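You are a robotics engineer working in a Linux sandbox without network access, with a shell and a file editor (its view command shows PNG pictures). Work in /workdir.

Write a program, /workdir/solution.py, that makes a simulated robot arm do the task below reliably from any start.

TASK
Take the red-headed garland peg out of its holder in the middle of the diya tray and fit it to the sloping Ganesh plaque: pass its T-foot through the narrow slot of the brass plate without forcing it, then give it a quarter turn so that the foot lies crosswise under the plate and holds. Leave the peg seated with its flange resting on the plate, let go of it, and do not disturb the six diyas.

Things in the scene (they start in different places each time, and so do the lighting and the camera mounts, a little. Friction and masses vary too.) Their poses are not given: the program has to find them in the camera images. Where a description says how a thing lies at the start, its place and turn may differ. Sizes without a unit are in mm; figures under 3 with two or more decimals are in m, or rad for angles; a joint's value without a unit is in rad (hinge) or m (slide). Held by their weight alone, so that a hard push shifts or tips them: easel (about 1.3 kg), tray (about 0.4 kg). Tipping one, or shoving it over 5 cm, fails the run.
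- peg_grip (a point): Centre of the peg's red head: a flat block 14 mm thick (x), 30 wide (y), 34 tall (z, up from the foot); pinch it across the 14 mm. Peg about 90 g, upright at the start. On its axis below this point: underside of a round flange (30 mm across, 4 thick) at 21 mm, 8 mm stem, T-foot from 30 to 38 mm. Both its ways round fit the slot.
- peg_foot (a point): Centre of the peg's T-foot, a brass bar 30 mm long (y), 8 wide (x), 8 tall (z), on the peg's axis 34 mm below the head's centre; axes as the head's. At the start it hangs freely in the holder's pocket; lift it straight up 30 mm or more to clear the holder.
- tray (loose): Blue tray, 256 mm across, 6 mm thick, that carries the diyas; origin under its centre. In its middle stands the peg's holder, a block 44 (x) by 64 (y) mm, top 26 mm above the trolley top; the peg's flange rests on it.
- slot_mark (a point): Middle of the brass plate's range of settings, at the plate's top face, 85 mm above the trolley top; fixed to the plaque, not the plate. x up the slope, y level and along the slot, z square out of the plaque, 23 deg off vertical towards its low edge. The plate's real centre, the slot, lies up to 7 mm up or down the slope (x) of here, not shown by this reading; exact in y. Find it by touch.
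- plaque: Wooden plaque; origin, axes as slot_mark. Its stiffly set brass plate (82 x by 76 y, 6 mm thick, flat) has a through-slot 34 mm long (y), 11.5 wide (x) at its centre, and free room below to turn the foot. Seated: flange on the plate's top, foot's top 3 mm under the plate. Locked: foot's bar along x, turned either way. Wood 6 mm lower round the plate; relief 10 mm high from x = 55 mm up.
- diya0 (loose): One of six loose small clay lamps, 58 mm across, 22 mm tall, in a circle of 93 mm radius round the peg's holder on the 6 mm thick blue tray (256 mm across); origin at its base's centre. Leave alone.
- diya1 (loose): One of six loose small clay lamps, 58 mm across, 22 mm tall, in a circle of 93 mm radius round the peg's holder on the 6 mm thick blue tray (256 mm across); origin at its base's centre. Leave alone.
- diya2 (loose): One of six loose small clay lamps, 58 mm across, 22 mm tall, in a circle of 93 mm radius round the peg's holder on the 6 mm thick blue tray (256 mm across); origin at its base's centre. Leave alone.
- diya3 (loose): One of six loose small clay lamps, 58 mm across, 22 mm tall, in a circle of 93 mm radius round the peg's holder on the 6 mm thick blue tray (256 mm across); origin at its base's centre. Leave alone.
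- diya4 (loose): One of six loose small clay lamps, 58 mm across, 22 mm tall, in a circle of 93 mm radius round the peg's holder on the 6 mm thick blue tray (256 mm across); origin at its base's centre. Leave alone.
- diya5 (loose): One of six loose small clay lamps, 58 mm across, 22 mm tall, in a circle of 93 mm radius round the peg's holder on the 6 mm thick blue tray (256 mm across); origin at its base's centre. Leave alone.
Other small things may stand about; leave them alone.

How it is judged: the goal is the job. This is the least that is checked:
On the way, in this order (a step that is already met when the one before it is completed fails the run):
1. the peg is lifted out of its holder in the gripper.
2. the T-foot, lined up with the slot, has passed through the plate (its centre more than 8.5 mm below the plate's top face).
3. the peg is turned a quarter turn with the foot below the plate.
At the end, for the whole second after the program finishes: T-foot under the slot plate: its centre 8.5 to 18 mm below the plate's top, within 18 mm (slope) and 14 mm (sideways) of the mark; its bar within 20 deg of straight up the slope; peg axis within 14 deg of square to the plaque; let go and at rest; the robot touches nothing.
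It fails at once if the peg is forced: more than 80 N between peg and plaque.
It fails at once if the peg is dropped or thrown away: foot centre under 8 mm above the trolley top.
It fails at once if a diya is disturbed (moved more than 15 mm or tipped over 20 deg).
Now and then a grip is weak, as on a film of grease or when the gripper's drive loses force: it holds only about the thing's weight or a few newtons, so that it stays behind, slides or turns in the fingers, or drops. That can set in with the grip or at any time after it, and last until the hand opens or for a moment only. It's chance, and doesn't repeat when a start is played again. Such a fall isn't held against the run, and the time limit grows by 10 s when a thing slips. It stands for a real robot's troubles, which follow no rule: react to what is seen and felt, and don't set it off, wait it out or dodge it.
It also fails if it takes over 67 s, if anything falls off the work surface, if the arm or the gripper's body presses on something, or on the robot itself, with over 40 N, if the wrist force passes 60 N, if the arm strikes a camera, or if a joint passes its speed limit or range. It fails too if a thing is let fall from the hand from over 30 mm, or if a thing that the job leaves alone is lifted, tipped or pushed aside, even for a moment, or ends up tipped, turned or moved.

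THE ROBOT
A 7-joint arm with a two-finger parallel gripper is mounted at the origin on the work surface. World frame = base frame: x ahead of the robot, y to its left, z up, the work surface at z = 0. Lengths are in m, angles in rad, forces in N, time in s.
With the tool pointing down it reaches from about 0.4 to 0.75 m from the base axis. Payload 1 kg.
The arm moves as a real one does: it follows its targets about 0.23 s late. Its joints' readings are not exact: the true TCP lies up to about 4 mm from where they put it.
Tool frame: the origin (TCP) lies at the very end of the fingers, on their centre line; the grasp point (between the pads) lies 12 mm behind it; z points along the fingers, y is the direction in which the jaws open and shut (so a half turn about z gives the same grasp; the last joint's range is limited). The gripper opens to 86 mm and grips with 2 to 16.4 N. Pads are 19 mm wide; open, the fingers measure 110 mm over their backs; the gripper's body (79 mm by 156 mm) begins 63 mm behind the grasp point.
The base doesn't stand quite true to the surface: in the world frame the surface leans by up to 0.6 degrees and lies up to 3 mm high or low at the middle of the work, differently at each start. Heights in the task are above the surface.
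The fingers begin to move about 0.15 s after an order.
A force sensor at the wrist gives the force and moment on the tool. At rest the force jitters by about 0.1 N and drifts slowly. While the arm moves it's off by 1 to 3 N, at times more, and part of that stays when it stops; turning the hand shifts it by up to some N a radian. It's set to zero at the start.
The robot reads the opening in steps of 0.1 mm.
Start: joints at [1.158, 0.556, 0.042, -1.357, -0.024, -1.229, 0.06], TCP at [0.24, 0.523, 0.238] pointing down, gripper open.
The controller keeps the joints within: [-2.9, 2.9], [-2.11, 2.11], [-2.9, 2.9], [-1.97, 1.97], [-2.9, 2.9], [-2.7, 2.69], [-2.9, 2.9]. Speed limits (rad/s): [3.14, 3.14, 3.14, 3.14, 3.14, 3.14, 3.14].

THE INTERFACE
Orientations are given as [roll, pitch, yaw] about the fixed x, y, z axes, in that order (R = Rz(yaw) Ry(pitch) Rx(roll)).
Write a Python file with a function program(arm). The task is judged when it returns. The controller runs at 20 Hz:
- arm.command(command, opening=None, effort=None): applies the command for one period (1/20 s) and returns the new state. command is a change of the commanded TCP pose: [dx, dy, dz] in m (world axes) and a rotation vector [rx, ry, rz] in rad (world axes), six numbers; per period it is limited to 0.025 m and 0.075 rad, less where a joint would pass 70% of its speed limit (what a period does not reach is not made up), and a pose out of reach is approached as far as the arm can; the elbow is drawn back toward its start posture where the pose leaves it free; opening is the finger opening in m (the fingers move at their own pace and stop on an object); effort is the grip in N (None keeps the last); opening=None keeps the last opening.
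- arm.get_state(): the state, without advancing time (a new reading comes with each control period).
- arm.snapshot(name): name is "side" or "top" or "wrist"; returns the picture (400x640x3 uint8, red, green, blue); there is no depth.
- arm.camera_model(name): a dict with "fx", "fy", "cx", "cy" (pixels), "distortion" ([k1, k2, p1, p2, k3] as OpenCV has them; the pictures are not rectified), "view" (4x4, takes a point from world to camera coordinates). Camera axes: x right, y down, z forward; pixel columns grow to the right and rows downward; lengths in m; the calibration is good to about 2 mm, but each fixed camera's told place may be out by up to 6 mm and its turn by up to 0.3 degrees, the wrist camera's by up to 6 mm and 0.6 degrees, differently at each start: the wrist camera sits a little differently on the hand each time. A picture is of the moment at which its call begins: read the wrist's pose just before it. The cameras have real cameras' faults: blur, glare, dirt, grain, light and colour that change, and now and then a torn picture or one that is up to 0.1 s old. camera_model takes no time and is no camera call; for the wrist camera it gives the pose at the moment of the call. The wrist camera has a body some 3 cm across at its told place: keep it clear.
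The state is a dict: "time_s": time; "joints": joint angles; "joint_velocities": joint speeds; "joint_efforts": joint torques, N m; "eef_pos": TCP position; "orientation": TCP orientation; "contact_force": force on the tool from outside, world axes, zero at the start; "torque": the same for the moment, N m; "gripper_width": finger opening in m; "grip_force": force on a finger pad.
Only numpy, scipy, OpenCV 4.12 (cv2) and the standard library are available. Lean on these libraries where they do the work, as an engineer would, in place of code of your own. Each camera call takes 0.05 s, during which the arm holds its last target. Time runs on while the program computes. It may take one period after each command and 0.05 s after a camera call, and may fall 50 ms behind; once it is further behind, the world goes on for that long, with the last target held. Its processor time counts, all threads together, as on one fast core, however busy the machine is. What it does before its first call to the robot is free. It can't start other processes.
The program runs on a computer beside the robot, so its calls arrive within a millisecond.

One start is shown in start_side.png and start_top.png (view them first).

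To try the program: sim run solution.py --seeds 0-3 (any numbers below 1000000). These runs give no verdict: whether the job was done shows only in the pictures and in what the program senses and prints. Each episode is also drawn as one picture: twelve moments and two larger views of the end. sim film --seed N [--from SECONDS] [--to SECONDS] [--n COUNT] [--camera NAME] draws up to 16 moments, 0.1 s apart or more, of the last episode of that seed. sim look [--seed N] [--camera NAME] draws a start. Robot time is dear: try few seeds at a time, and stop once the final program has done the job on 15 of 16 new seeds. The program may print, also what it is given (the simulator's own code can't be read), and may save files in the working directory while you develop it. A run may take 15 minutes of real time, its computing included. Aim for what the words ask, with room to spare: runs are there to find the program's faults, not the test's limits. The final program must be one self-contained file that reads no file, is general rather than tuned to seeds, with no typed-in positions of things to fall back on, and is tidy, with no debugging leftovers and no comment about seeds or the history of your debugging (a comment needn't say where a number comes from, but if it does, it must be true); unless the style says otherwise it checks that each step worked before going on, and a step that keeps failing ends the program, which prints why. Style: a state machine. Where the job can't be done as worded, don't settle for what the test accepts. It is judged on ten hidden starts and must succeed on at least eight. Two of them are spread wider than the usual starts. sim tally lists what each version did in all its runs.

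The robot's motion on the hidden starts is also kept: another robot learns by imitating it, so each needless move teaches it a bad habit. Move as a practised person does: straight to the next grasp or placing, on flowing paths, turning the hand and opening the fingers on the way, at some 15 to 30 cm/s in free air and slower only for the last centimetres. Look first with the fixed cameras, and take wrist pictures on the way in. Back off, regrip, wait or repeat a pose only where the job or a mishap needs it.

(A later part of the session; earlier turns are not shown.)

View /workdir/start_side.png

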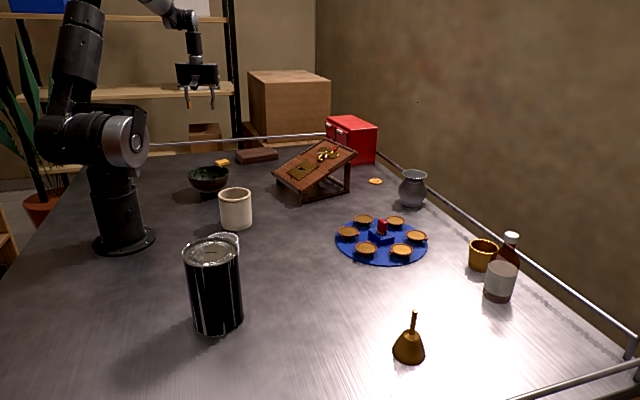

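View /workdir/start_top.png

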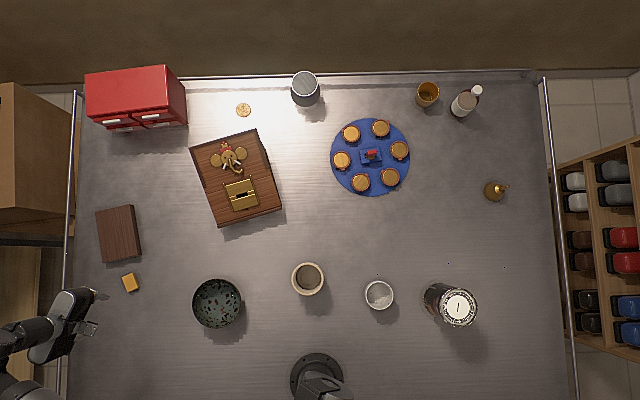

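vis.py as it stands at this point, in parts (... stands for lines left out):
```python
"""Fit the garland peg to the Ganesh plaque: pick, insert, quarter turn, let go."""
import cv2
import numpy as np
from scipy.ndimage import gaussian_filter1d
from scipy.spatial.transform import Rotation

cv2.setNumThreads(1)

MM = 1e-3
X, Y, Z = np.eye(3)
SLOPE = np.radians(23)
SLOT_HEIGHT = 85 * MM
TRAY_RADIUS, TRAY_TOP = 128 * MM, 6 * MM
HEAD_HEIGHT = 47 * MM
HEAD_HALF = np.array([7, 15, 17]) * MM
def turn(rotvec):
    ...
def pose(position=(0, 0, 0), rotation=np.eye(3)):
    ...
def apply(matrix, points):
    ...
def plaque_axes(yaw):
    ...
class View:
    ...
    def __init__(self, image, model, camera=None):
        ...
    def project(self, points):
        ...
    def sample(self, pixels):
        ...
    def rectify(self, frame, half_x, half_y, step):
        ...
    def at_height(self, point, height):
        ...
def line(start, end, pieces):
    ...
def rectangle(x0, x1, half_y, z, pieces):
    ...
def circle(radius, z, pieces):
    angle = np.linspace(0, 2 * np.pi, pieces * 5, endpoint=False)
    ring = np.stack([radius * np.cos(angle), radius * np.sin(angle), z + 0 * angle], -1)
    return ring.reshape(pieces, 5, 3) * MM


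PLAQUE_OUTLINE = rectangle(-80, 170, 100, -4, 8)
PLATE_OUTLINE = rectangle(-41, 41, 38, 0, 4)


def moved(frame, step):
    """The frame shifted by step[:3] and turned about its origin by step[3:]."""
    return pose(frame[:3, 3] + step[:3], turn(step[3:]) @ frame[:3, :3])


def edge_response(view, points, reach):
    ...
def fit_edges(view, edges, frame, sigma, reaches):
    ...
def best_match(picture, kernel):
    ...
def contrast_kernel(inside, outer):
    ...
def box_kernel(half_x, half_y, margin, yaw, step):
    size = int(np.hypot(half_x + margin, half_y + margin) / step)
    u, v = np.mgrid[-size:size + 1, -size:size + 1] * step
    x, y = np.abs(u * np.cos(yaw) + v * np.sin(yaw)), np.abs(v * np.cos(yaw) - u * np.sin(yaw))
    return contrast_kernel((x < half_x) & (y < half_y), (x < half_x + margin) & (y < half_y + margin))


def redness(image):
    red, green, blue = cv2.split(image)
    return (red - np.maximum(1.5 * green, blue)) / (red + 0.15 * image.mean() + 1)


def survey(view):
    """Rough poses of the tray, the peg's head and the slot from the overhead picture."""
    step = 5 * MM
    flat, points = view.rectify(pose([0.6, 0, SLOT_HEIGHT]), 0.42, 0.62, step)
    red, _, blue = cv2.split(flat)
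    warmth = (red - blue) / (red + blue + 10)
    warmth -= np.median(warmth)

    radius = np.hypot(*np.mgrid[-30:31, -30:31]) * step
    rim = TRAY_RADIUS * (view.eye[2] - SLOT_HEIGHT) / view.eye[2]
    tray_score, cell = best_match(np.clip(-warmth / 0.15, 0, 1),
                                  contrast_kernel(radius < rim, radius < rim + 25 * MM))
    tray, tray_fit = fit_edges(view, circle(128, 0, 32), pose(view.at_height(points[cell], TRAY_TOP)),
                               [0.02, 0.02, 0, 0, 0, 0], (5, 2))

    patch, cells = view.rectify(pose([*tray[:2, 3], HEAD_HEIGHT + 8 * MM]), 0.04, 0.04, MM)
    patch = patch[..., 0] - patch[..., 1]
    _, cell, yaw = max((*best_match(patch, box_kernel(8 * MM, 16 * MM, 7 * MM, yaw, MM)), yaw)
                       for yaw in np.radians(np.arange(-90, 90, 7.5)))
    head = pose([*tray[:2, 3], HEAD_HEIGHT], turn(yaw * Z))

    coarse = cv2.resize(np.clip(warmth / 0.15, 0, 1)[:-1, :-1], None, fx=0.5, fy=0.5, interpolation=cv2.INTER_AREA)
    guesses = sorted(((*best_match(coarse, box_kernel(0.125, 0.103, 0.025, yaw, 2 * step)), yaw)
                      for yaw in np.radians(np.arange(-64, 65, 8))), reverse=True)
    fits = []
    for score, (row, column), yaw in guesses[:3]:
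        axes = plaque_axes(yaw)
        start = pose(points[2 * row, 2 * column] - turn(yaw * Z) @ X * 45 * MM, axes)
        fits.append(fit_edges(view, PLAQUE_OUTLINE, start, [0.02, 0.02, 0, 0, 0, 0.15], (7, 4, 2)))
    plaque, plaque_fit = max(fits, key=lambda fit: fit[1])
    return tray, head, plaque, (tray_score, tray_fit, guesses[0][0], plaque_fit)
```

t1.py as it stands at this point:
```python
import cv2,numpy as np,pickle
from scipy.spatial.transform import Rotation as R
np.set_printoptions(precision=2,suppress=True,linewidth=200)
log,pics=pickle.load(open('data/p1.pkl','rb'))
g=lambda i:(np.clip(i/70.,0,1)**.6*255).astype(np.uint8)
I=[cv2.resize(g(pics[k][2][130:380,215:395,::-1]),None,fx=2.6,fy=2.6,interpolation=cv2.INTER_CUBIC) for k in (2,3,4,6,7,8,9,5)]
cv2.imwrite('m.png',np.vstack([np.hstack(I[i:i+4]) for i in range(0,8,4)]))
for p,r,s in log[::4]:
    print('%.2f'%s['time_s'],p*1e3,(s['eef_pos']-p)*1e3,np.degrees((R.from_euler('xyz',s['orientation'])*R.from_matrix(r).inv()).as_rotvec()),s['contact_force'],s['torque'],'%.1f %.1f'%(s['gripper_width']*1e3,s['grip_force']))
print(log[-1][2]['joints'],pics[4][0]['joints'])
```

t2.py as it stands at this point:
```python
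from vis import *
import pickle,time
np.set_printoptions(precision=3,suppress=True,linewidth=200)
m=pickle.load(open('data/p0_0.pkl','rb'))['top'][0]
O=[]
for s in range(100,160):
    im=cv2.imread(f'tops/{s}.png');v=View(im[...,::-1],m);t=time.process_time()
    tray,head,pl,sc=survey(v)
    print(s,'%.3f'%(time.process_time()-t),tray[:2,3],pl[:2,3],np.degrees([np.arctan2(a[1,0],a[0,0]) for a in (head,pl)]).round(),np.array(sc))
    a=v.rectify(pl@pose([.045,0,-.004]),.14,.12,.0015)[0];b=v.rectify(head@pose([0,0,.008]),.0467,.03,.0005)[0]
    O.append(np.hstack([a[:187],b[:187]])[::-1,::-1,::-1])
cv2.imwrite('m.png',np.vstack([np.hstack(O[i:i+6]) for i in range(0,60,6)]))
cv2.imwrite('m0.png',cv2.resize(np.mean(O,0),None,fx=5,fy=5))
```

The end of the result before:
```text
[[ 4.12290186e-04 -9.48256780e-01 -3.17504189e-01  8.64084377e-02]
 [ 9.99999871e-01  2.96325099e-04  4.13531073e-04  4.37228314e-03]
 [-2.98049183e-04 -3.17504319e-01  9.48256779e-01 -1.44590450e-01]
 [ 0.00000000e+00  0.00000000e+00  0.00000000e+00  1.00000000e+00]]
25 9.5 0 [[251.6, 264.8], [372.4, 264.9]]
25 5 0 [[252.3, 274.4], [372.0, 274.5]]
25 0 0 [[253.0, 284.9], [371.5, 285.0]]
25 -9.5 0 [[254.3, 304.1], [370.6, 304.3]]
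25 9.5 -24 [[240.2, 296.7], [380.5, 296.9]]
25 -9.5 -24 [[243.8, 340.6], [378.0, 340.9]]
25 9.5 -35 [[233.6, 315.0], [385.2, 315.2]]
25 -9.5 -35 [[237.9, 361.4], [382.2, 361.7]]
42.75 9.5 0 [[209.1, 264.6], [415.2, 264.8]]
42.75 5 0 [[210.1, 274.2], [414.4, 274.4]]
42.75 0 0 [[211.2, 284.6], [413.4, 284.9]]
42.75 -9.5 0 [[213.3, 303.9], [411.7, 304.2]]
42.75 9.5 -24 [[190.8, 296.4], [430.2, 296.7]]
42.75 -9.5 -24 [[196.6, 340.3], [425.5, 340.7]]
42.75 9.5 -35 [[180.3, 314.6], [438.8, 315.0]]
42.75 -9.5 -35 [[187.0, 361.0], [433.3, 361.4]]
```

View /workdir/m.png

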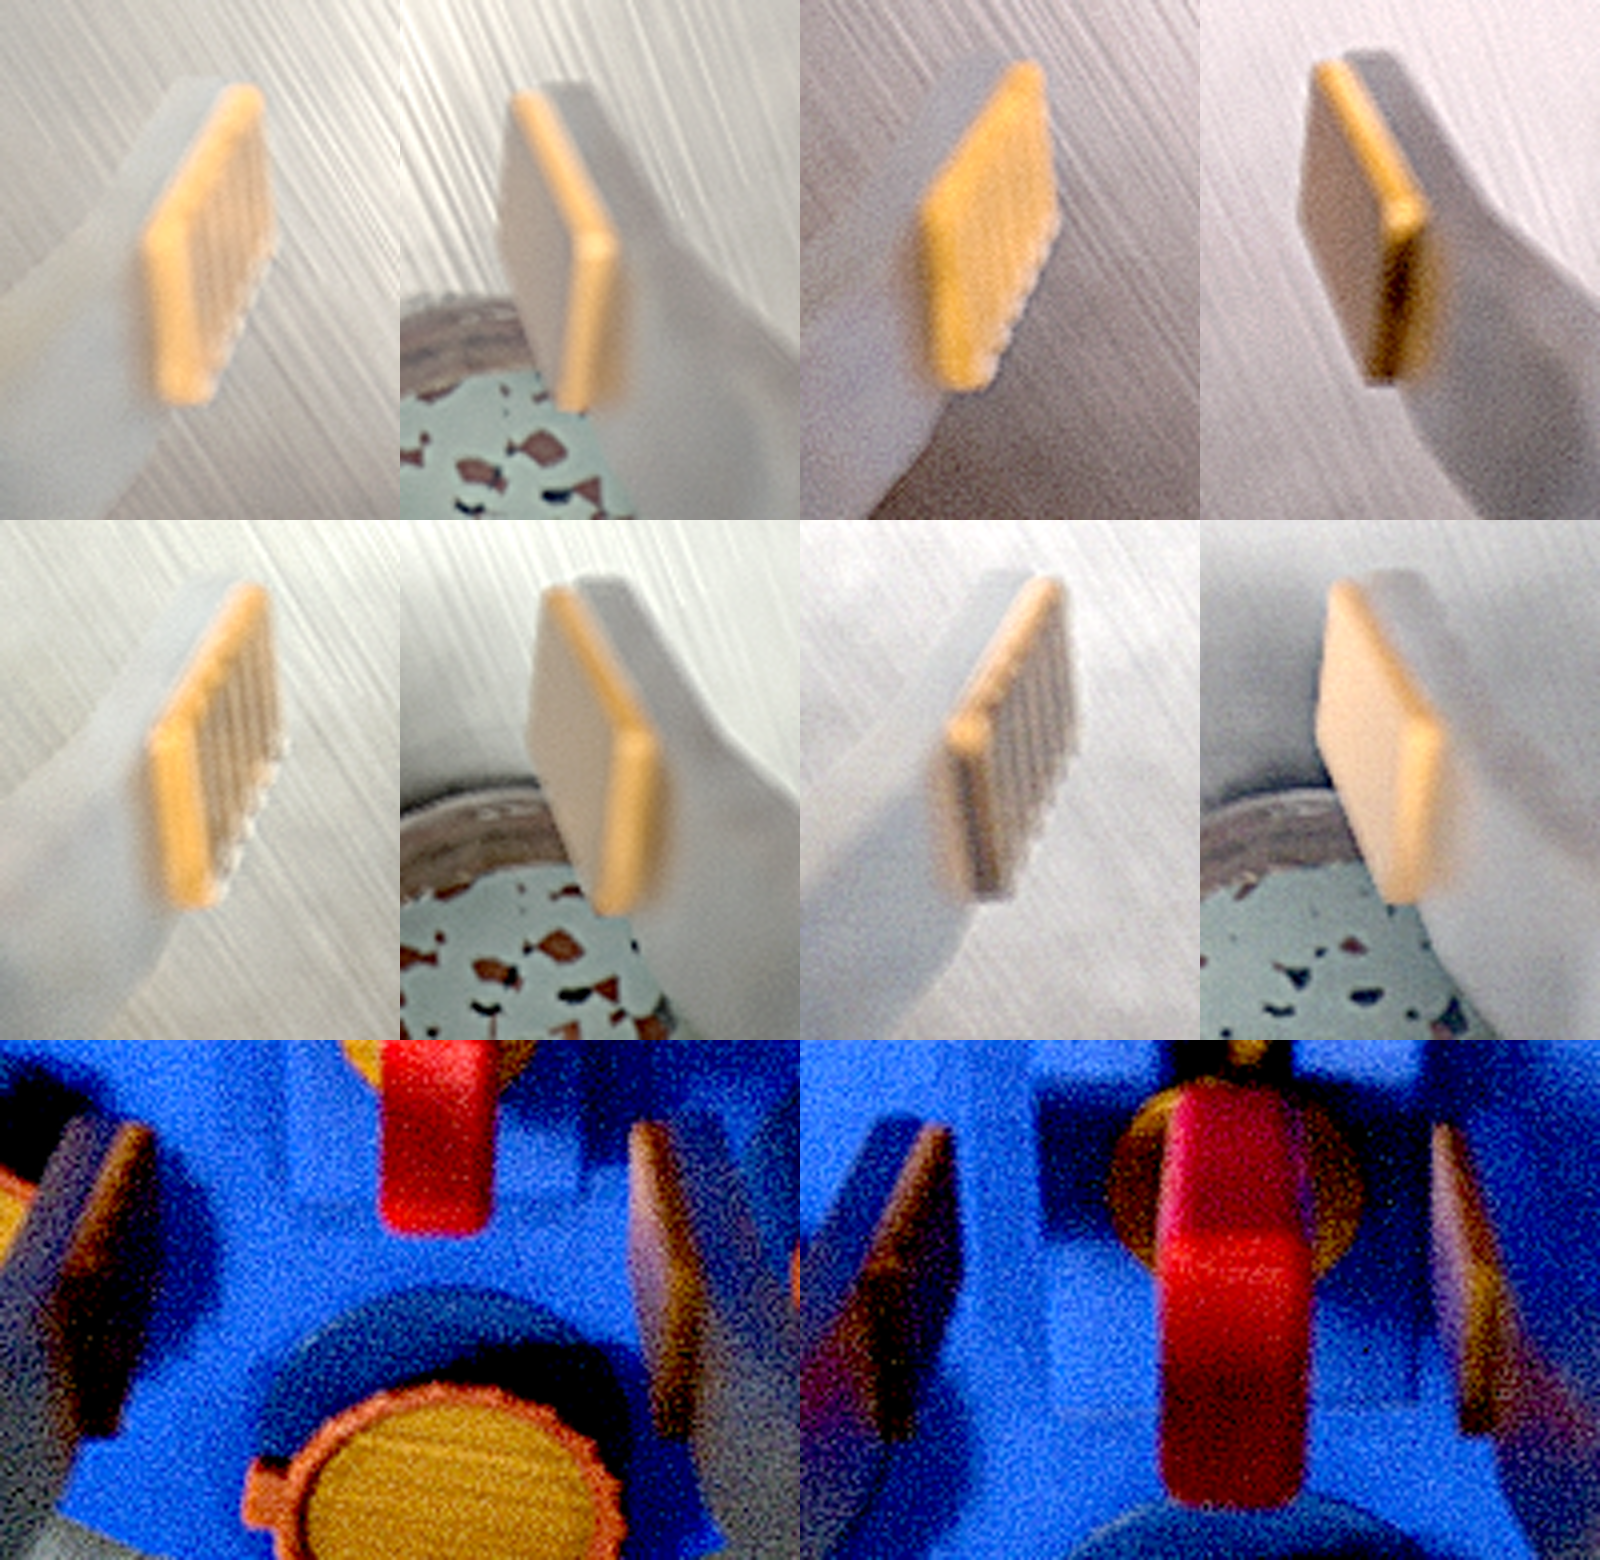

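```bash
cd /workdir; python3 - <<'E'
s=open('vis.py').read()
a=s.index('def redness');b=s.index('def survey')
s=s[:a]+s[b:]
s=s.replace('''    red, _, blue = cv2.split(flat)
''','''    red, green, blue = cv2.split(flat)
''').replace('''    warmth -= np.median(warmth)
''','''    warmth = (warmth - np.median(warmth)) * (np.hypot(points[..., 0], points[..., 1]) < 0.97)
''').replace('''    coarse = cv2.resize(np.clip(warmth / 0.15, 0, 1)[:-1, :-1], None,''','''    wood = np.clip(warmth / 0.15, 0, 1) * (green - blue > 0.12 * (red - green))
    coarse = cv2.resize(wood[:-1, :-1], None,''')
s+='''

# ---------------------------------------------------------------- wrist camera

def silhouette(centre, half, rounding, eye):
    """Outline edges of a rounded box seen from `eye`; all in the box's frame, in mm."""
    centre, core = np.array(centre, float), np.array(half, float) - rounding
    edges = []
    for axis in range(3):
        i, j = (axis + 1) % 3, (axis + 2) % 3
        for sign_i, sign_j in ((1, 1), (1, -1), (-1, 1), (-1, -1)):
            middle = np.zeros(3)
            middle[[i, j]] = sign_i * core[i], sign_j * core[j]
            sight = eye - centre - middle
            if (sign_i * sight[i] > 0) != (sign_j * sight[j] > 0):
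                outward = np.zeros(3)
                outward[[i, j]] = sign_i * abs(sight[j]), sign_j * abs(sight[i])
                middle += centre + rounding * outward / np.linalg.norm(outward)
                along = np.eye(3)[axis] * core[axis]
                edges.append(line(middle - along, middle + along, 3 if core[axis] > 2 else 1))
    return np.concatenate(edges)


def eye_in(view, frame):
    return apply(np.linalg.inv(frame), view.eye) / MM


def by_colour(view):
    """The view with shading and exposure largely divided out."""
    image = cv2.GaussianBlur(view.image, (3, 3), 0.7)
    level = cv2.transform(image, np.ones((3, 3), np.float32))
    return View(image / (level + 0.4 * image[::8, ::8].mean() + 4), view.model, view.camera)


def shift_to_edges(view, edges, frame, reach):
    """Slide the frame across the picture, up to `reach` pixels, to where its edges are strongest."""
    pixels = view.project(apply(frame, edges))
    along = pixels[:, -1] - pixels[:, 0]
    along /= np.linalg.norm(along, axis=1, keepdims=True)
    corner = pixels[:, 2].min(0).astype(int) - reach - 1
    width, height = pixels[:, 2].max(0).astype(int) + reach + 3 - corner
    patch = view.sample(np.stack(np.meshgrid(np.arange(width), np.arange(height)), -1) + corner)
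    du, dv = cv2.Sobel(patch, -1, 1, 0, ksize=5), cv2.Sobel(patch, -1, 0, 1, ksize=5)
    score = 0
    for (u, v), (tu, tv) in zip(np.round(pixels[:, 2] - corner).astype(int), along.tolist()):
        window = np.s_[v - reach:v + reach + 1, u - reach:u + reach + 1]
        across = du[window] * tv - dv[window] * tu
        score = score + np.sqrt(np.sqrt(np.einsum("ijk,ijk->ij", across, across)))
    shift = np.array(cv2.minMaxLoc(cv2.GaussianBlur(score, (3, 3), 0))[3]) - reach
    depth = apply(view.inverse @ frame, edges.mean((0, 1)))[2]
    return pose(view.camera[:3, :2] @ shift * depth / view.model["fx"]) @ frame


def find_pads(view, tool, opening):
    """Where the finger pads are seen, as an offset from where they are told to be (tool axes)."""
    middle = opening / MM / 2 + 1.5
    edges = np.concatenate([silhouette((0, side * middle, -12.3), (9.5, 1.5, 12.3), 0.4, eye_in(view, tool))
                            for side in (-1, 1)])
    seen = shift_to_edges(view, edges, tool, 20)
    seen, fit = fit_edges(view, edges, seen, [3 * MM] * 3 + [0] * 3, (3, 2))
    return apply(np.linalg.inv(tool), seen[:3, 3]), fit


def head_outline(view, head):
    return silhouette((0, 0, 0), HEAD_HALF / MM, 2, eye_in(view, head))


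def find_tray(view, tray):
    rim = circle(127.7, 0, 48)
    return fit_edges(view, rim, tray, [10 * MM] * 3 + [0] * 3, (16, 6, 2))


def find_standing_head(view, head):
    head = shift_to_edges(view, head_outline(view, head), head, 20)
    head, _ = fit_edges(view, head_outline(view, head), head, [4 * MM, 4 * MM, 0, 0, 0, 0.2], (5,))
    return fit_edges(view, head_outline(view, head), head, [4 * MM, 4 * MM, 0, 0, 0, 0.2], (3, 2))


def plate_edges(side):
    """Plate and slot edges that the held peg leaves in sight of a camera on the given y side."""
    edges = [line((-4.5, 17 * side, 0), (4.5, 17 * side, 0), 4)]
    for sign in (-1, 1):
        edges += [line((5.75 * sign, 16 * side, 0), (5.75 * sign, 2 * side, 0), 4),
                  line((41 * sign, -34, 0), (41 * sign, 34, 0), 7),
                  line((20 * sign, -38 * side, 0), (38 * sign, -38 * side, 0), 2)]
    return np.concatenate(edges)


def find_slot(view, slot):
    edges = plate_edges(np.sign(eye_in(view, slot)[1]))
    slot = shift_to_edges(view, edges, slot, 36)
    return fit_edges(view, edges, slot, [5 * MM] * 3 + [0, 0, 0.05], (5, 3, 2))


def held_edges(view, head):
    side = np.sign(eye_in(view, head)[1])
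    foot = [line((-3, 14.8 * side, -37.8), (3, 14.8 * side, -37.8), 3)]
    foot += [line((x, 14.5 * side, -37), (x, 14.5 * side, -31), 1) for x in (-4, 4)]
    return np.concatenate([head_outline(view, head), *foot])
'''
open('vis.py','w').write(s)
E
cat > dbg.py <<'E'
import cv2,numpy as np
def draw(view,raw,items,box=(215,130,395,380),k=2.6):
    x0,y0,x1,y1=box
    i=raw[y0:y1,x0:x1,::-1].astype(np.float32)
    i=cv2.resize((np.clip(i/np.percentile(i,99.5),0,1)**.7*255).astype(np.uint8),None,fx=k,fy=k,interpolation=cv2.INTER_CUBIC)
    for pts in items:
        for u,v in view.project(pts).reshape(-1,2)[::2]:
            cv2.circle(i,(int(round((u-x0+.5)*k-.5)),int(round((v-y0+.5)*k-.5))),1,(0,255,0),-1)
    return i
def sheet(I,n,name='m.png'):
    I=I+[0*I[0]]*(-len(I)%n)
    cv2.imwrite(name,np.vstack([np.hstack(I[i:i+n]) for i in range(0,len(I),n)]))
E
cat > t4.py <<'E'
from vis import *
from dbg import *
import pickle,time
np.set_printoptions(precision=2,suppress=True,linewidth=200)
log,pics=pickle.load(open('data/p1.pkl','rb'));inv=np.linalg.inv
m,I=pickle.load(open('data/p0_0.pkl','rb'))['top']
tray,head,slot,sc=survey(View(I[0],m));print(tray[:3,3]/MM,slot[:3,3]/MM,sc)
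O=[];yaw=lambda a:np.degrees(np.arctan2(a[1,0],a[0,0]))
off=None
for k in (3,1,2,3,4,6,7,8,9):
    s,m,im=pics[k];T=pose(s['eef_pos'],Rotation.from_euler('xyz',s['orientation']).as_matrix())
    t=time.process_time();v=by_colour(View(im,m))
    if k<5:
        o,f=find_pads(v,T,s['gripper_width']);print(k,'pads',o/MM,f)
        if off is None: off=o;continue
    cam=T@pose(-off)@inv(T)@v.camera;v=View(v.image,m,cam)
    if k<5:
        tr,f=find_tray(v,tray);h=head.copy();h[:3,3]=tr[:3,3]+Z*.041;h,f2=find_standing_head(v,h);print('  tray',tr[:3,3]/MM,f,'head',h[:3,3]/MM,yaw(h),f2,(inv(T)@h)[:3,3]/MM)
        it=[apply(h,head_outline(v,h))]+[apply(T,silhouette((0,a*26.5,-12.3),(9.5,1.5,12.3),.4,eye_in(v,T))) for a in (1,-1)];held=inv(T)@h;held[:3,:3]=held[:3,:3].round();held[1,3]=0
    else:
        vt=View(v.image,m,inv(T)@cam);hh,f=fit_edges(vt,held_edges(vt,held),held,[2*MM,2*MM,1*MM,0,.03,0],(5,3,2));print(k,'held',hh[:3,3]/MM,apply(hh,[0,0,-.038])/MM,f)
        it=[apply(T@hh,held_edges(vt,hh))]
        if k>6:
            sl,f=find_slot(View(im,m,cam),slot);print('  slot',sl[:3,3]/MM,yaw(sl),f);it.append(apply(sl,plate_edges(1)))
    print('  t',time.process_time()-t)
    O.append(draw(v,im,it))
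sheet(O,4)
E
python3 t4.py; cp m.png m1.png; python3 t2.py 2>/dev/null | awk '{print}' | grep -E '^(140|142|143|148|156|155|115)'
```

View /workdir/m1.png

```text
[676.78 226.39   6.  ] [ 623.63 -117.12   85.  ] (0.5741190910339355, np.float64(0.84375), 0.828774094581604, np.float64(0.96875))
3 pads [-1.59 -3.69 -1.02] 0.39285714285714285
1 pads [-2.42 -4.05 -0.01] 0.32142857142857145
  tray [678.12 217.83   2.83] 0.6666666666666666 head [679.64 218.78  43.58] -9.634244002161912 0.7777777777777778 [ -6.65   3.16 157.08]
  t 0.02937563799999987
2 pads [-2.03 -4.02  0.43] 0.32142857142857145
  tray [678.51 218.19   2.9 ] 0.4791666666666667 head [680.21 218.77  43.5 ] -10.310337113269886 0.5555555555555556 [-5.45  2.72 87.56]
  t 0.028668165000000023
3 pads [-1.59 -3.69 -1.02] 0.39285714285714285
  tray [678.44 218.31   3.36] 0.5 head [680.53 219.02  43.87] -10.812810979346201 0.4444444444444444 [-6.03  3.78 42.01]
  t 0.027126449000000052
4 pads [-2.19 -4.13 -0.85] 0.6428571428571429
  tray [678.39 219.3    3.38] 0.25 head [680.86 219.11  44.39] -11.057479225494586 0.5555555555555556 [-6.06  4.41 -5.69]
  t 0.03204650500000006
6 held [-6.64 -0.38 -5.78] [-7.   -0.38 32.22] 0.5652173913043478
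  t 0.011659827000000123
7 held [-6.76 -0.16 -6.01] [-6.3  -0.16 31.99] 0.6086956521739131
  slot [ 631.66 -123.78   82.88] 15.8762717232833 0.8666666666666667
  t 0.028419626999999892
8 held [-6.8  -0.21 -5.94] [-5.77 -0.21 32.05] 0.7391304347826086
  slot [ 631.8  -123.72   83.57] 15.714261935127999 0.7
  t 0.023542674999999846
9 held [-6.53 -0.23 -6.04] [-5.75 -0.23 31.95] 0.6956521739130435
  slot [ 625.97 -103.1    83.01] 17.258685450143137 0.6333333333333333
  t 0.02994745700000001
115 0.078 [0.621 0.137] [ 0.669 -0.16 ] [ 0. 11.] [0.428 0.312 0.61  0.531]
140 0.079 [ 0.634 -0.203] [0.692 0.287] [-22. -11.] [0.499 0.719 0.515 0.781]
142 0.078 [0.581 0.093] [ 0.7   -0.228] [ 0. 16.] [0.455 0.406 0.602 0.531]
143 0.100 [ 0.579 -0.266] [0.558 0.267] [-38.   2.] [0.465 0.531 0.697 0.562]
148 0.091 [0.581 0.26 ] [ 0.628 -0.206] [-15.   6.] [0.53  0.844 0.575 0.844]
155 0.090 [ 0.448 -0.063] [0.601 0.277] [15.  4.] [0.482 0.719 0.646 0.594]
156 0.093 [0.637 0.014] [ 0.526 -0.283] [ 15. -14.] [0.54  0.906 0.533 0.875]
```

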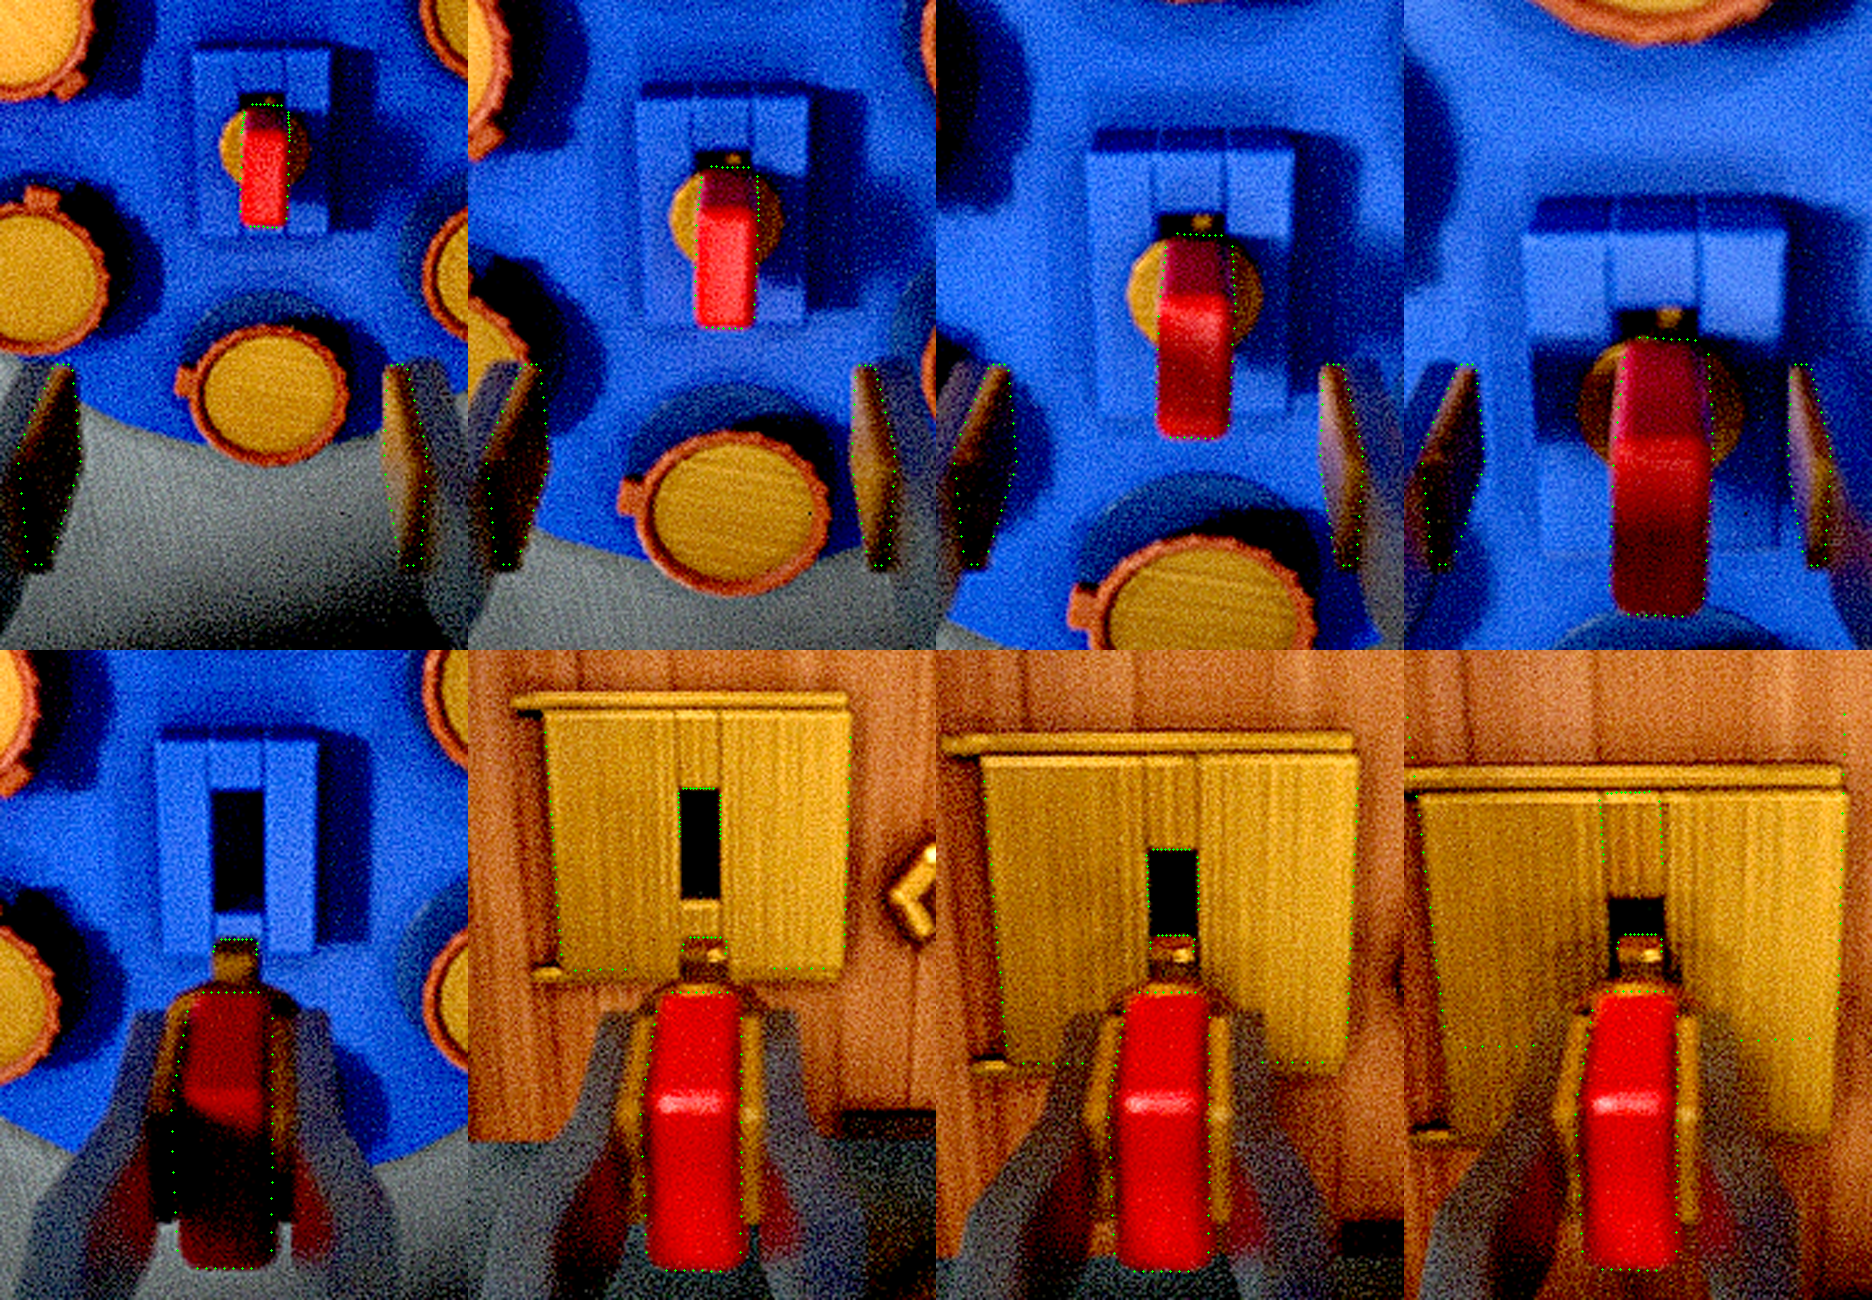

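```bash
cd /workdir; python3 - <<'E'
s=open('vis.py').read()
s=s.replace('''def shift_to_edges(view, edges, frame, reach):
    """Slide the frame across the picture, up to `reach` pixels, to where its edges are strongest."""''','''def shift_to_edges(view, edges, frame, reach, dark_spot=None):
    """Slide the frame across the picture, up to `reach` pixels, to where its edges are strongest.

    dark_spot: a point among the edges that has to look dark.
    """''')
s=s.replace('''    shift = np.array(cv2.minMaxLoc''','''    if dark_spot is not None:
        u, v = np.round(view.project(apply(frame, dark_spot)) - corner).astype(int)
        light = cv2.blur(patch[v - reach:v + reach + 1, u - reach:u + reach + 1, 0], (9, 9))
        score = score / score.max() - 0.5 * np.minimum(light / (np.median(light) + 1), 1)
    shift = np.array(cv2.minMaxLoc''')
s=s.replace('''7),
                  line((20 * sign, -38 * side, 0), (38 * sign, -38 * side, 0), 2)]''','7)]')
s=s.replace('''    edges = plate_edges(np.sign(eye_in(view, slot)[1]))
    slot = shift_to_edges(view, edges, slot, 36)''','''    side = np.sign(eye_in(view, slot)[1])
    edges = plate_edges(side)
    slot = shift_to_edges(view, edges, slot, 40, dark_spot=13 * MM * side * Y)''')
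s=s.replace("PLATE_OUTLINE = rectangle(-41, 41, 38, 0, 4)\n","")
s=s.replace("    return tray, head, plaque, (tray_score, tray_fit, guesses[0][0], plaque_fit)","""    if tray_score < 0.2 or guesses[0][0] < 0.3 or plaque_fit < 0.35:
        return None
    return head, plaque""").replace("tray, tray_fit = fit","tray, _ = fit")
s+='''

def find_held_head(view, head):
    """The head's pose between the pads; the view's camera and both poses are in the tool frame."""
    near, fit = fit_edges(view, held_edges(view, head), head, [2 * MM, 2 * MM, 0.4 * MM, 0, 0.01, 0], (6, 3, 2))
    return near, fit
'''
open('vis.py','w').write(s)
E
cat > ctl.py <<'E'


# ---------------------------------------------------------------- motion

PERIOD = 0.05
CRUISE, ACCELERATION, TURN_RATE = 0.28, 0.55, 1.15
OPENING, EFFORT = 44 * MM, 16.4
GRIP_DEPTH = 9 * MM       # fingertips below the head's centre
FLANGE_DEPTH = 21 * MM    # flange's underside below the head's centre
FOOT_DEPTH = 38 * MM      # foot's underside below the head's centre
TOUCH = 2.5


def smooth(share):
    share = np.clip(share, 0, 1)
    return share * share * (3 - 2 * share)


def difference(to, start):
    """The step that `moved` needs to take `start` to `to`."""
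    return np.r_[to[:3, 3] - start[:3, 3], Rotation.from_matrix(to[:3, :3] @ start[:3, :3].T).as_rotvec()]


def limited(vector, length):
    return vector * min(1, length / (np.linalg.norm(vector) + 1e-12))


def median_pose(poses):
    return moved(poses[-1], np.median([difference(p, poses[-1]) for p in poses], 0))


def yaw_of(frame):
    return np.arctan2(frame[1, 0], frame[0, 0])


class Robot:
    """The arm, driven by absolute tool poses, with its steady tracking error trimmed out."""

    def __init__(self, arm):
        self.arm = arm
        self.state = arm.get_state()
        self.sent = self.target = self.expected = self.tool
        self.queue = deque([self.sent] * 3, maxlen=3)
        self.trim = np.zeros(6)
        self.speed = 0.0
        self.forces = deque([self.force], maxlen=6)

    @property
    def tool(self):
        return pose(self.state["eef_pos"], Rotation.from_euler("xyz", self.state["orientation"]).as_matrix())

    @property
    def force(self):
        return np.array(self.state["contact_force"])

    @property
    def time(self):
        return self.state["time_s"]

    @property
    def width(self):
        return self.state["gripper_width"]

    def step(self, target, opening=None, free=True):
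        """One period towards `target`; `free` says that the hand touches nothing."""
        change = difference(moved(target, -self.trim), self.sent)
        change = np.r_[limited(change[:3], 0.0245), limited(change[3:], 0.074)]
        before = self.state
        self.state = self.arm.command(change, opening, EFFORT)
        self.speed = np.linalg.norm(self.state["eef_pos"] - before["eef_pos"]) / (self.time - before["time_s"])
        self.target, self.sent = target, moved(self.sent, change)
        self.forces.append(self.force)
        self.queue.append(self.sent)
        self.expected = moved(self.expected, 0.33 * difference(self.queue[0], self.expected))
        if free and self.speed < 0.12:
            self.trim += 0.12 * (difference(self.tool, self.expected) - self.trim)

    def look(self, name):
        """A picture, and the tool's pose when it was taken."""
        self.state = self.arm.get_state()
        tool, model = self.tool, self.arm.camera_model(name)
        return View(self.arm.snapshot(name), model), tool

    def route(self, via, goal, end_speed, turn_span=(0.0, 0.7), cruise=CRUISE):
        """Yield (pose, distance left) along a smooth curve guided by `via`, slowing to `end_speed`."""
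        start = self.target
        guide = np.array([start[:3, 3], *via, goal[:3, 3]])
        degree = min(3, len(guide) - 1)
        knots = np.r_[[0] * degree, np.linspace(0, 1, len(guide) - degree + 1), [1] * degree]
        points = BSpline(knots, guide, degree)(np.linspace(0, 1, 200))
        gaps = np.linalg.norm(np.diff(points, axis=0), axis=1) + 1e-9
        done = np.r_[0, np.cumsum(gaps)]
        left = done[-1] - done
        rotation = difference(goal, start)[3:]
        turned = smooth((done / done[-1] - turn_span[0]) / (turn_span[1] - turn_span[0]))
        bend = np.gradient(turned, done) * np.linalg.norm(rotation) + 1e-9
        speed = np.minimum(np.minimum(cruise, TURN_RATE / np.abs(bend)), end_speed + left / 0.55)
        speed[0] = 0.01
        for i in range(1, len(speed)):
            speed[i] = min(speed[i], np.sqrt(speed[i - 1] ** 2 + 2 * ACCELERATION * gaps[i - 1]))
        times = np.r_[0, np.cumsum(2 * gaps / (speed[1:] + speed[:-1]))]
        table = np.c_[points, turned, left].T
        clock, last = 0.0, self.time - PERIOD
        while clock < times[-1]:
            clock, last = clock + min(self.time - last, 1.6 * PERIOD), self.time
            *position, share, distance = (np.interp(clock, times, column) for column in table)
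            yield pose(position, turn(share * rotation) @ start[:3, :3]), distance

    def glide(self, goal, seconds, opening=None, free=True):
        start, count = self.target, max(1, round(seconds / PERIOD))
        for i in range(1, count + 1):
            self.step(moved(start, smooth(i / count) * difference(goal, start)), opening, free)


# ---------------------------------------------------------------- the job

class Failure(Exception):
    """A step that kept failing."""


class Job:
    """State machine: each state is a method that returns the next state, or None at the end."""

    def __init__(self, arm):
        self.robot = Robot(arm)
        self.attempts = Counter()
        self.pad_offsets = []
        self.head = self.slot = self.held = None
        self.probes = iter(())
        self.nudge = np.zeros(3)

    def run(self):
        state = self.survey
        while state:
            print(f"{self.robot.time:5.1f} s  {state.__name__}")
            state = state()

    def retry(self, state, reason, limit=3):
        self.attempts[reason] += 1
        if self.attempts[reason] > limit:
            raise Failure(reason)
        print(f"         {reason}")
        return state

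    def mount(self):
        """Correction, in the tool frame, of what the wrist camera sees."""
        return pose(-np.median(self.pad_offsets[-5:], 0)) if self.pad_offsets else pose()

    def pinching(self):
        return abs(self.robot.width - 2 * HEAD_HALF[0]) < 2 * MM

    def survey(self):
        found = survey(self.robot.look("top")[0])
        if found is None:
            return self.retry(self.survey, "tray or plaque not found from above", 6)
        head, self.slot = found
        bearing = np.arctan2(self.slot[1, 3], self.slot[0, 3])
        self.side = -1 if yaw_of(self.slot) - bearing > np.radians(36) else 1
        bearing = np.arctan2(head[1, 3], head[0, 3])
        if np.cos(yaw_of(head) - bearing + self.side * np.radians(20)) < 0:
            head = head @ pose(rotation=turn(np.pi * Z))
        self.head = head
        self.grip = pose(-GRIP_DEPTH * Z, turn(self.side * np.pi / 2 * Z) @ turn(np.pi * X))
        return self.approach

    def approach(self):
        robot = self.robot
        planned = self.head
        hover = pose(36 * MM * Z) @ planned @ self.grip
        top = hover[:3, 3] + 0.15 * Z
        sightings, heights, shift, looked = [], [], np.zeros(6), -1
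        for target, left in robot.route([top, hover[:3, 3] + 0.09 * Z], hover, 0.04):
            if left < 0.13 and robot.time - looked > 0.14:
                looked = robot.time
                self.sight_standing_head(sightings, heights)
            shift += 0.3 * (difference(self.head, planned) - shift)
            robot.step(moved(target, shift), OPENING)
        for _ in range(10):
            self.sight_standing_head(sightings, heights)
            if len(sightings) >= 3 and np.linalg.norm(difference(sightings[-1], self.head)[:2]) < 1.5 * MM:
                return self.grasp
            robot.step(pose(36 * MM * Z) @ self.head @ self.grip)
        return self.retry(self.approach, "peg not seen by the wrist camera", 1)

    def sight_standing_head(self, sightings, heights):
        view, tool = self.robot.look("wrist")
        view = by_colour(view)
        offset, fit = find_pads(view, tool, self.robot.width)
        DBG("pads", offset / MM, fit)
        if fit > 0.25:
            self.pad_offsets.append(offset)
        view = View(view.image, view.model, tool @ self.mount() @ np.linalg.inv(tool) @ view.camera)
        tray, fit = find_tray(view, pose(self.head[:3, 3] - (HEAD_HEIGHT - TRAY_TOP) * Z))
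        DBG("tray", tray[:3, 3] / MM, fit, "tcp", tool[:3, 3] / MM)
        guess = self.head.copy()
        if fit > 0.25:
            guess[2, 3] = tray[2, 3] + HEAD_HEIGHT - TRAY_TOP
        head, fit = find_standing_head(view, guess)
        DBG("head", head[:3, 3] / MM, np.degrees(yaw_of(head)), fit, draw=(view, [apply(head, head_outline(view, head))]))
        if fit > 0.35:
            sightings.append(head)
            self.head = median_pose(sightings[-3:])

    def grasp(self):
        robot = self.robot
        goal = self.head @ self.grip
        gap = difference(robot.target, goal)
        for i in range(1, 13):
            share = i / 12
            fade = np.full(6, 1 - smooth(2.5 * share))
            fade[2] = 1 - smooth(share) - 0.7 * share * (1 - share) ** 2
            robot.step(moved(goal, gap * fade))
        for opening in (30, 24, 20, 17, 14, 11):
            robot.step(goal, opening * MM)
        self.held = np.linalg.inv(self.grip)
        self.held[[0, 2], 3] = (np.linalg.inv(robot.tool) @ self.head)[[0, 2], 3]
        for _ in range(12):
            robot.step(goal, 0.0, free=False)
            if self.pinching() and robot.state["grip_force"] > 0.7 * EFFORT:
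                DBG("held", self.held[:3, 3] / MM)
                return self.carry
        raise Failure("no grip")

    def at_slot(self, height, angle=0.0):
        """Tool pose that has the foot's underside `height` above the plate, turned by `angle`."""
        head = self.slot @ pose(self.nudge + (height + FOOT_DEPTH) * Z, turn(angle * Z))
        return head @ np.linalg.inv(self.held)

    def sight_slot_and_peg(self, slots, helds, with_slot):
        view, tool = self.robot.look("wrist")
        camera = self.mount() @ np.linalg.inv(tool) @ view.camera
        hand = by_colour(View(view.image, view.model, camera))
        held, fit = find_held_head(hand, self.gripped)
        DBG("held", held[:3, 3] / MM, apply(held, -FOOT_DEPTH * Z) / MM, fit, draw=None if with_slot else (hand, [apply(held, held_edges(hand, held))]))
        if fit > 0.4:
            helds.append(held)
            self.held = median_pose(helds[-5:])
        if with_slot:
            view = View(view.image, view.model, tool @ camera)
            slot, fit = find_slot(view, self.slot)
            DBG("slot", slot[:3, 3] / MM, np.degrees(yaw_of(slot)), fit, "tcp", apply(np.linalg.inv(slot), tool[:3, 3]) / MM, draw=(view, [apply(tool @ held, held_edges(hand, held)), apply(slot, plate_edges(self.side))]))
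            if fit > 0.5:
                slots.append(slot)
                self.slot = median_pose(slots[-3:])

    def carry(self):
        robot = self.robot
        self.gripped = self.held
        planned = self.at_slot(6 * MM)
        start, end, normal = robot.target[:3, 3], planned[:3, 3], self.slot[:3, 2]
        via = [start + 0.05 * Z, start + 0.10 * Z, start + 0.17 * Z, end + 0.11 * normal, end + 0.05 * normal]
        slots, helds, shift, looked = [], [], np.zeros(6), robot.time + 0.15
        for target, left in robot.route(via, planned, 0.015, (0.12, 0.8)):
            if robot.time - looked > (0.14 if left < 0.08 else 0.29):
                looked = robot.time
                self.sight_slot_and_peg(slots, helds, left < 0.08)
            shift += 0.3 * (difference(self.at_slot(6 * MM), planned) - shift)
            robot.step(moved(target, shift), free=left < 0.1)
            if not self.pinching():
                raise Failure("lost")
        return self.insert

    def foot(self):
        """Middle of the foot's underside in the slot's frame."""
        return apply(np.linalg.inv(self.slot) @ self.robot.tool @ self.held, -FOOT_DEPTH * Z)

    def insert(self):
        robot, normal = self.robot, self.slot[:3, 2]
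        height = 6 * MM
        for _ in range(20):
            height = max(height - 0.75 * MM, 2.5 * MM)
            robot.step(self.at_slot(height))
            if height < 3 * MM and np.linalg.norm((self.foot() - self.nudge)[:2]) < 0.5 * MM:
                break
        rest = np.mean(robot.forces, 0)
        while height > -30 * MM:
            height -= 0.75 * MM
            robot.step(self.at_slot(height), free=self.foot()[2] > MM)
            DBG("ins", height / MM, self.foot() / MM, (robot.force - rest) @ self.slot[:3, :3])
            if (robot.force - rest) @ normal > TOUCH:
                break
        self.seat, self.rest = self.foot()[2], rest
        if self.seat > -12 * MM:
            robot.glide(self.at_slot(3 * MM), 0.2, free=False)
            self.sight_slot_and_peg([], [], True)
            raise Failure("blocked")
        return self.lock

    def lock(self):
        robot = self.robot
        count = 34
        for i in range(1, count + 6):
            robot.step(self.at_slot(self.seat + 0.5 * MM, -self.side * np.pi / 2 * smooth(i / count)), free=False)
            DBG("turn", self.foot() / MM, (robot.force - self.rest) @ self.slot[:3, :3], robot.width / MM)
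        self.sight_slot_and_peg([], [], False)
        return self.release

    def release(self):
        robot = self.robot
        robot.glide(robot.target, 0.35, OPENING, free=False)
        robot.glide(pose(0.07 * self.slot[:3, 2]) @ robot.target, 0.6)
        robot.glide(robot.target, 0.2)
        view, tool = robot.look("wrist")
        DBG("end", draw=(view, []))


def program(arm):
    try:
        Job(arm).run()
    except Failure as failure:
        print(f"Stopped: {failure}")
E
sed -i 's/^import cv2$/from collections import Counter, deque\n\nimport cv2/; s/^from scipy.ndimage/from scipy.interpolate import BSpline\nfrom scipy.ndimage/' vis.py
cat > harness.py <<'E'


import pickle as _pk, os as _os, traceback as _tb
_L={'dbg':[],'pics':[],'log':[]};_A=[None]
def DBG(*a,draw=None):
    _L['dbg'].append((_A[0].get_state()['time_s'],a,None if draw is None else (len(_L['pics'])-1,draw[0].camera,draw[1])))
class _Rec:
    def __init__(s,a): s.a=a;s.get_state=a.get_state;s.camera_model=a.camera_model
    def command(s,c,opening=None,effort=None):
        st=s.a.command(c,opening,effort);_L['log'].append((c,opening,st));return st
    def snapshot(s,n):
        st=s.a.get_state();m=s.a.camera_model(n);im=s.a.snapshot(n);_L['pics'].append((n,st,m,im));return im
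_prog=program
def program(arm):
    _A[0]=arm
    key='%06d'%(abs(arm.camera_model('top')['view'][1][3])*1e8%1e6)
    try:_prog(_Rec(arm))
    except Exception:print(_tb.format_exc())
    finally:
        _pk.dump(_L,open(f'data/r{key}.pkl','wb'));print('KEY',key)
E
cat > go.sh <<'E'
#!/bin/bash
cd /workdir; cat vis.py ctl.py harness.py $2 > dev.py; sim run dev.py --seeds $1 > last.txt
awk '/^seed [0-9]+:/{s=$2+0} /KEY/{system("mv data/r"$2".pkl data/s"s".pkl")}' last.txt; grep -v -e KEY -e printed: last.txt | sed 's/(forces smoothed.*limit)//' | awk '/^    /{gsub(/ +/," ");printf "%s |",$0;next}{print "\n"$0}' | grep -v '^$'
E
chmod +x go.sh
cat > show.py <<'E'
import sys,pickle,re
from vis import *
from dbg import *
np.set_printoptions(precision=1,suppress=True,linewidth=200)
L=pickle.load(open(f'data/s{sys.argv[1]}.pkl','rb'));O=[];pat=sys.argv[2] if len(sys.argv)>2 else '.'
for t,a,d in L['dbg']:
    if re.match(pat,a[0]):print('%.2f'%t,*[round(float(x),2) if isinstance(x,float) else x for x in a])
    if d:
        n,st,m,im=L['pics'][d[0]];i=draw(View(im,m,d[1]),im,d[2],(215,140,405,390),1.6);cv2.putText(i,'%.2f'%t,(3,15),0,.5,(255,255,255));O.append(i)
if O:sheet(O[-30:],6)
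E
./go.sh 2; python3 show.py 2
```

View /workdir/m.png

```text
seed 2: ran (7.3 s)
  peaks : {'wrist_N': 1.81, 'joint_speed': 0.19}
 0.0 s survey | 0.0 s approach | 4.3 s grasp | 5.5 s carry | Stopped: lost |
seed 2 drawn, picture: /workdir/pics/film_3_2.png
1 run
3.10 pads [-5.   0.7  0.5] 0.36
3.10 tray [ 652.6 -209.5    1.4] 0.6 tcp [ 597.8 -103.2  192.8]
3.10 head [ 653.5 -209.9   43.7] -32.85 0.61
3.25 pads [-3.8  1.1 -0.6] 0.43
3.25 tray [ 652.4 -209.6    0.4] 0.65 tcp [ 616.  -137.4  181.6]
3.25 head [ 653.8 -211.1   41.4] -38.04 0.56
3.40 pads [-3.6  1.2 -1.4] 0.46
3.40 tray [ 652.  -209.7   -0. ] 0.62 tcp [ 629.9 -163.   169.2]
3.40 head [ 653.6 -211.1   41. ] -39.58 0.44
3.55 pads [-3.3  1.3 -0.4] 0.32
3.55 tray [ 652.  -209.3    0.3] 0.62 tcp [ 639.  -185.9  153.3]
3.55 head [ 653.2 -210.9   41.1] -39.02 0.28
3.70 pads [-2.6  1.4 -0.8] 0.25
3.70 tray [ 652.  -208.9    0.8] 0.6 tcp [ 647.  -198.9  134.1]
3.70 head [ 652.2 -209.9   41.6] -36.13 0.39
3.85 pads [-2.8  1.2 -0.5] 0.36
3.85 tray [ 651.9 -208.9    0.8] 0.58 tcp [ 651.7 -206.5  116.3]
3.85 head [ 654.  -208.3   41.7] -32.86 0.39
4.00 pads [-2.8  1.2 -0.9] 0.36
4.00 tray [ 651.8 -208.9    1. ] 0.52 tcp [ 654.2 -210.3  101.8]
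4.00 head [ 652.4 -209.8   42.2] -32.2 0.5
4.15 pads [-4.3  0.9  1.6] 0.29
4.15 tray [ 651.9 -208.8    1.2] 0.48 tcp [ 657.9 -212.3   93. ]
4.15 head [ 652.3 -209.7   42. ] -31.77 0.33
4.30 pads [-2.7  1.3 -1. ] 0.32
4.30 tray [ 651.5 -209.1    1.1] 0.5 tcp [ 655.8 -211.1   83.9]
4.30 head [ 652.3 -210.1   42.1] -31.82 0.44
4.40 pads [-2.5  1.3 -1.5] 0.39
4.40 tray [ 651.6 -209.1    0.8] 0.5 tcp [ 654.5 -210.6   79.1]
4.40 head [ 652.4 -210.1   42. ] -31.84 0.5
5.45 held [ 0.   0.  -7.6]
5.95 held [-1.   0.2 -7.6] [-1.1  0.2 30.4] 0.22
```

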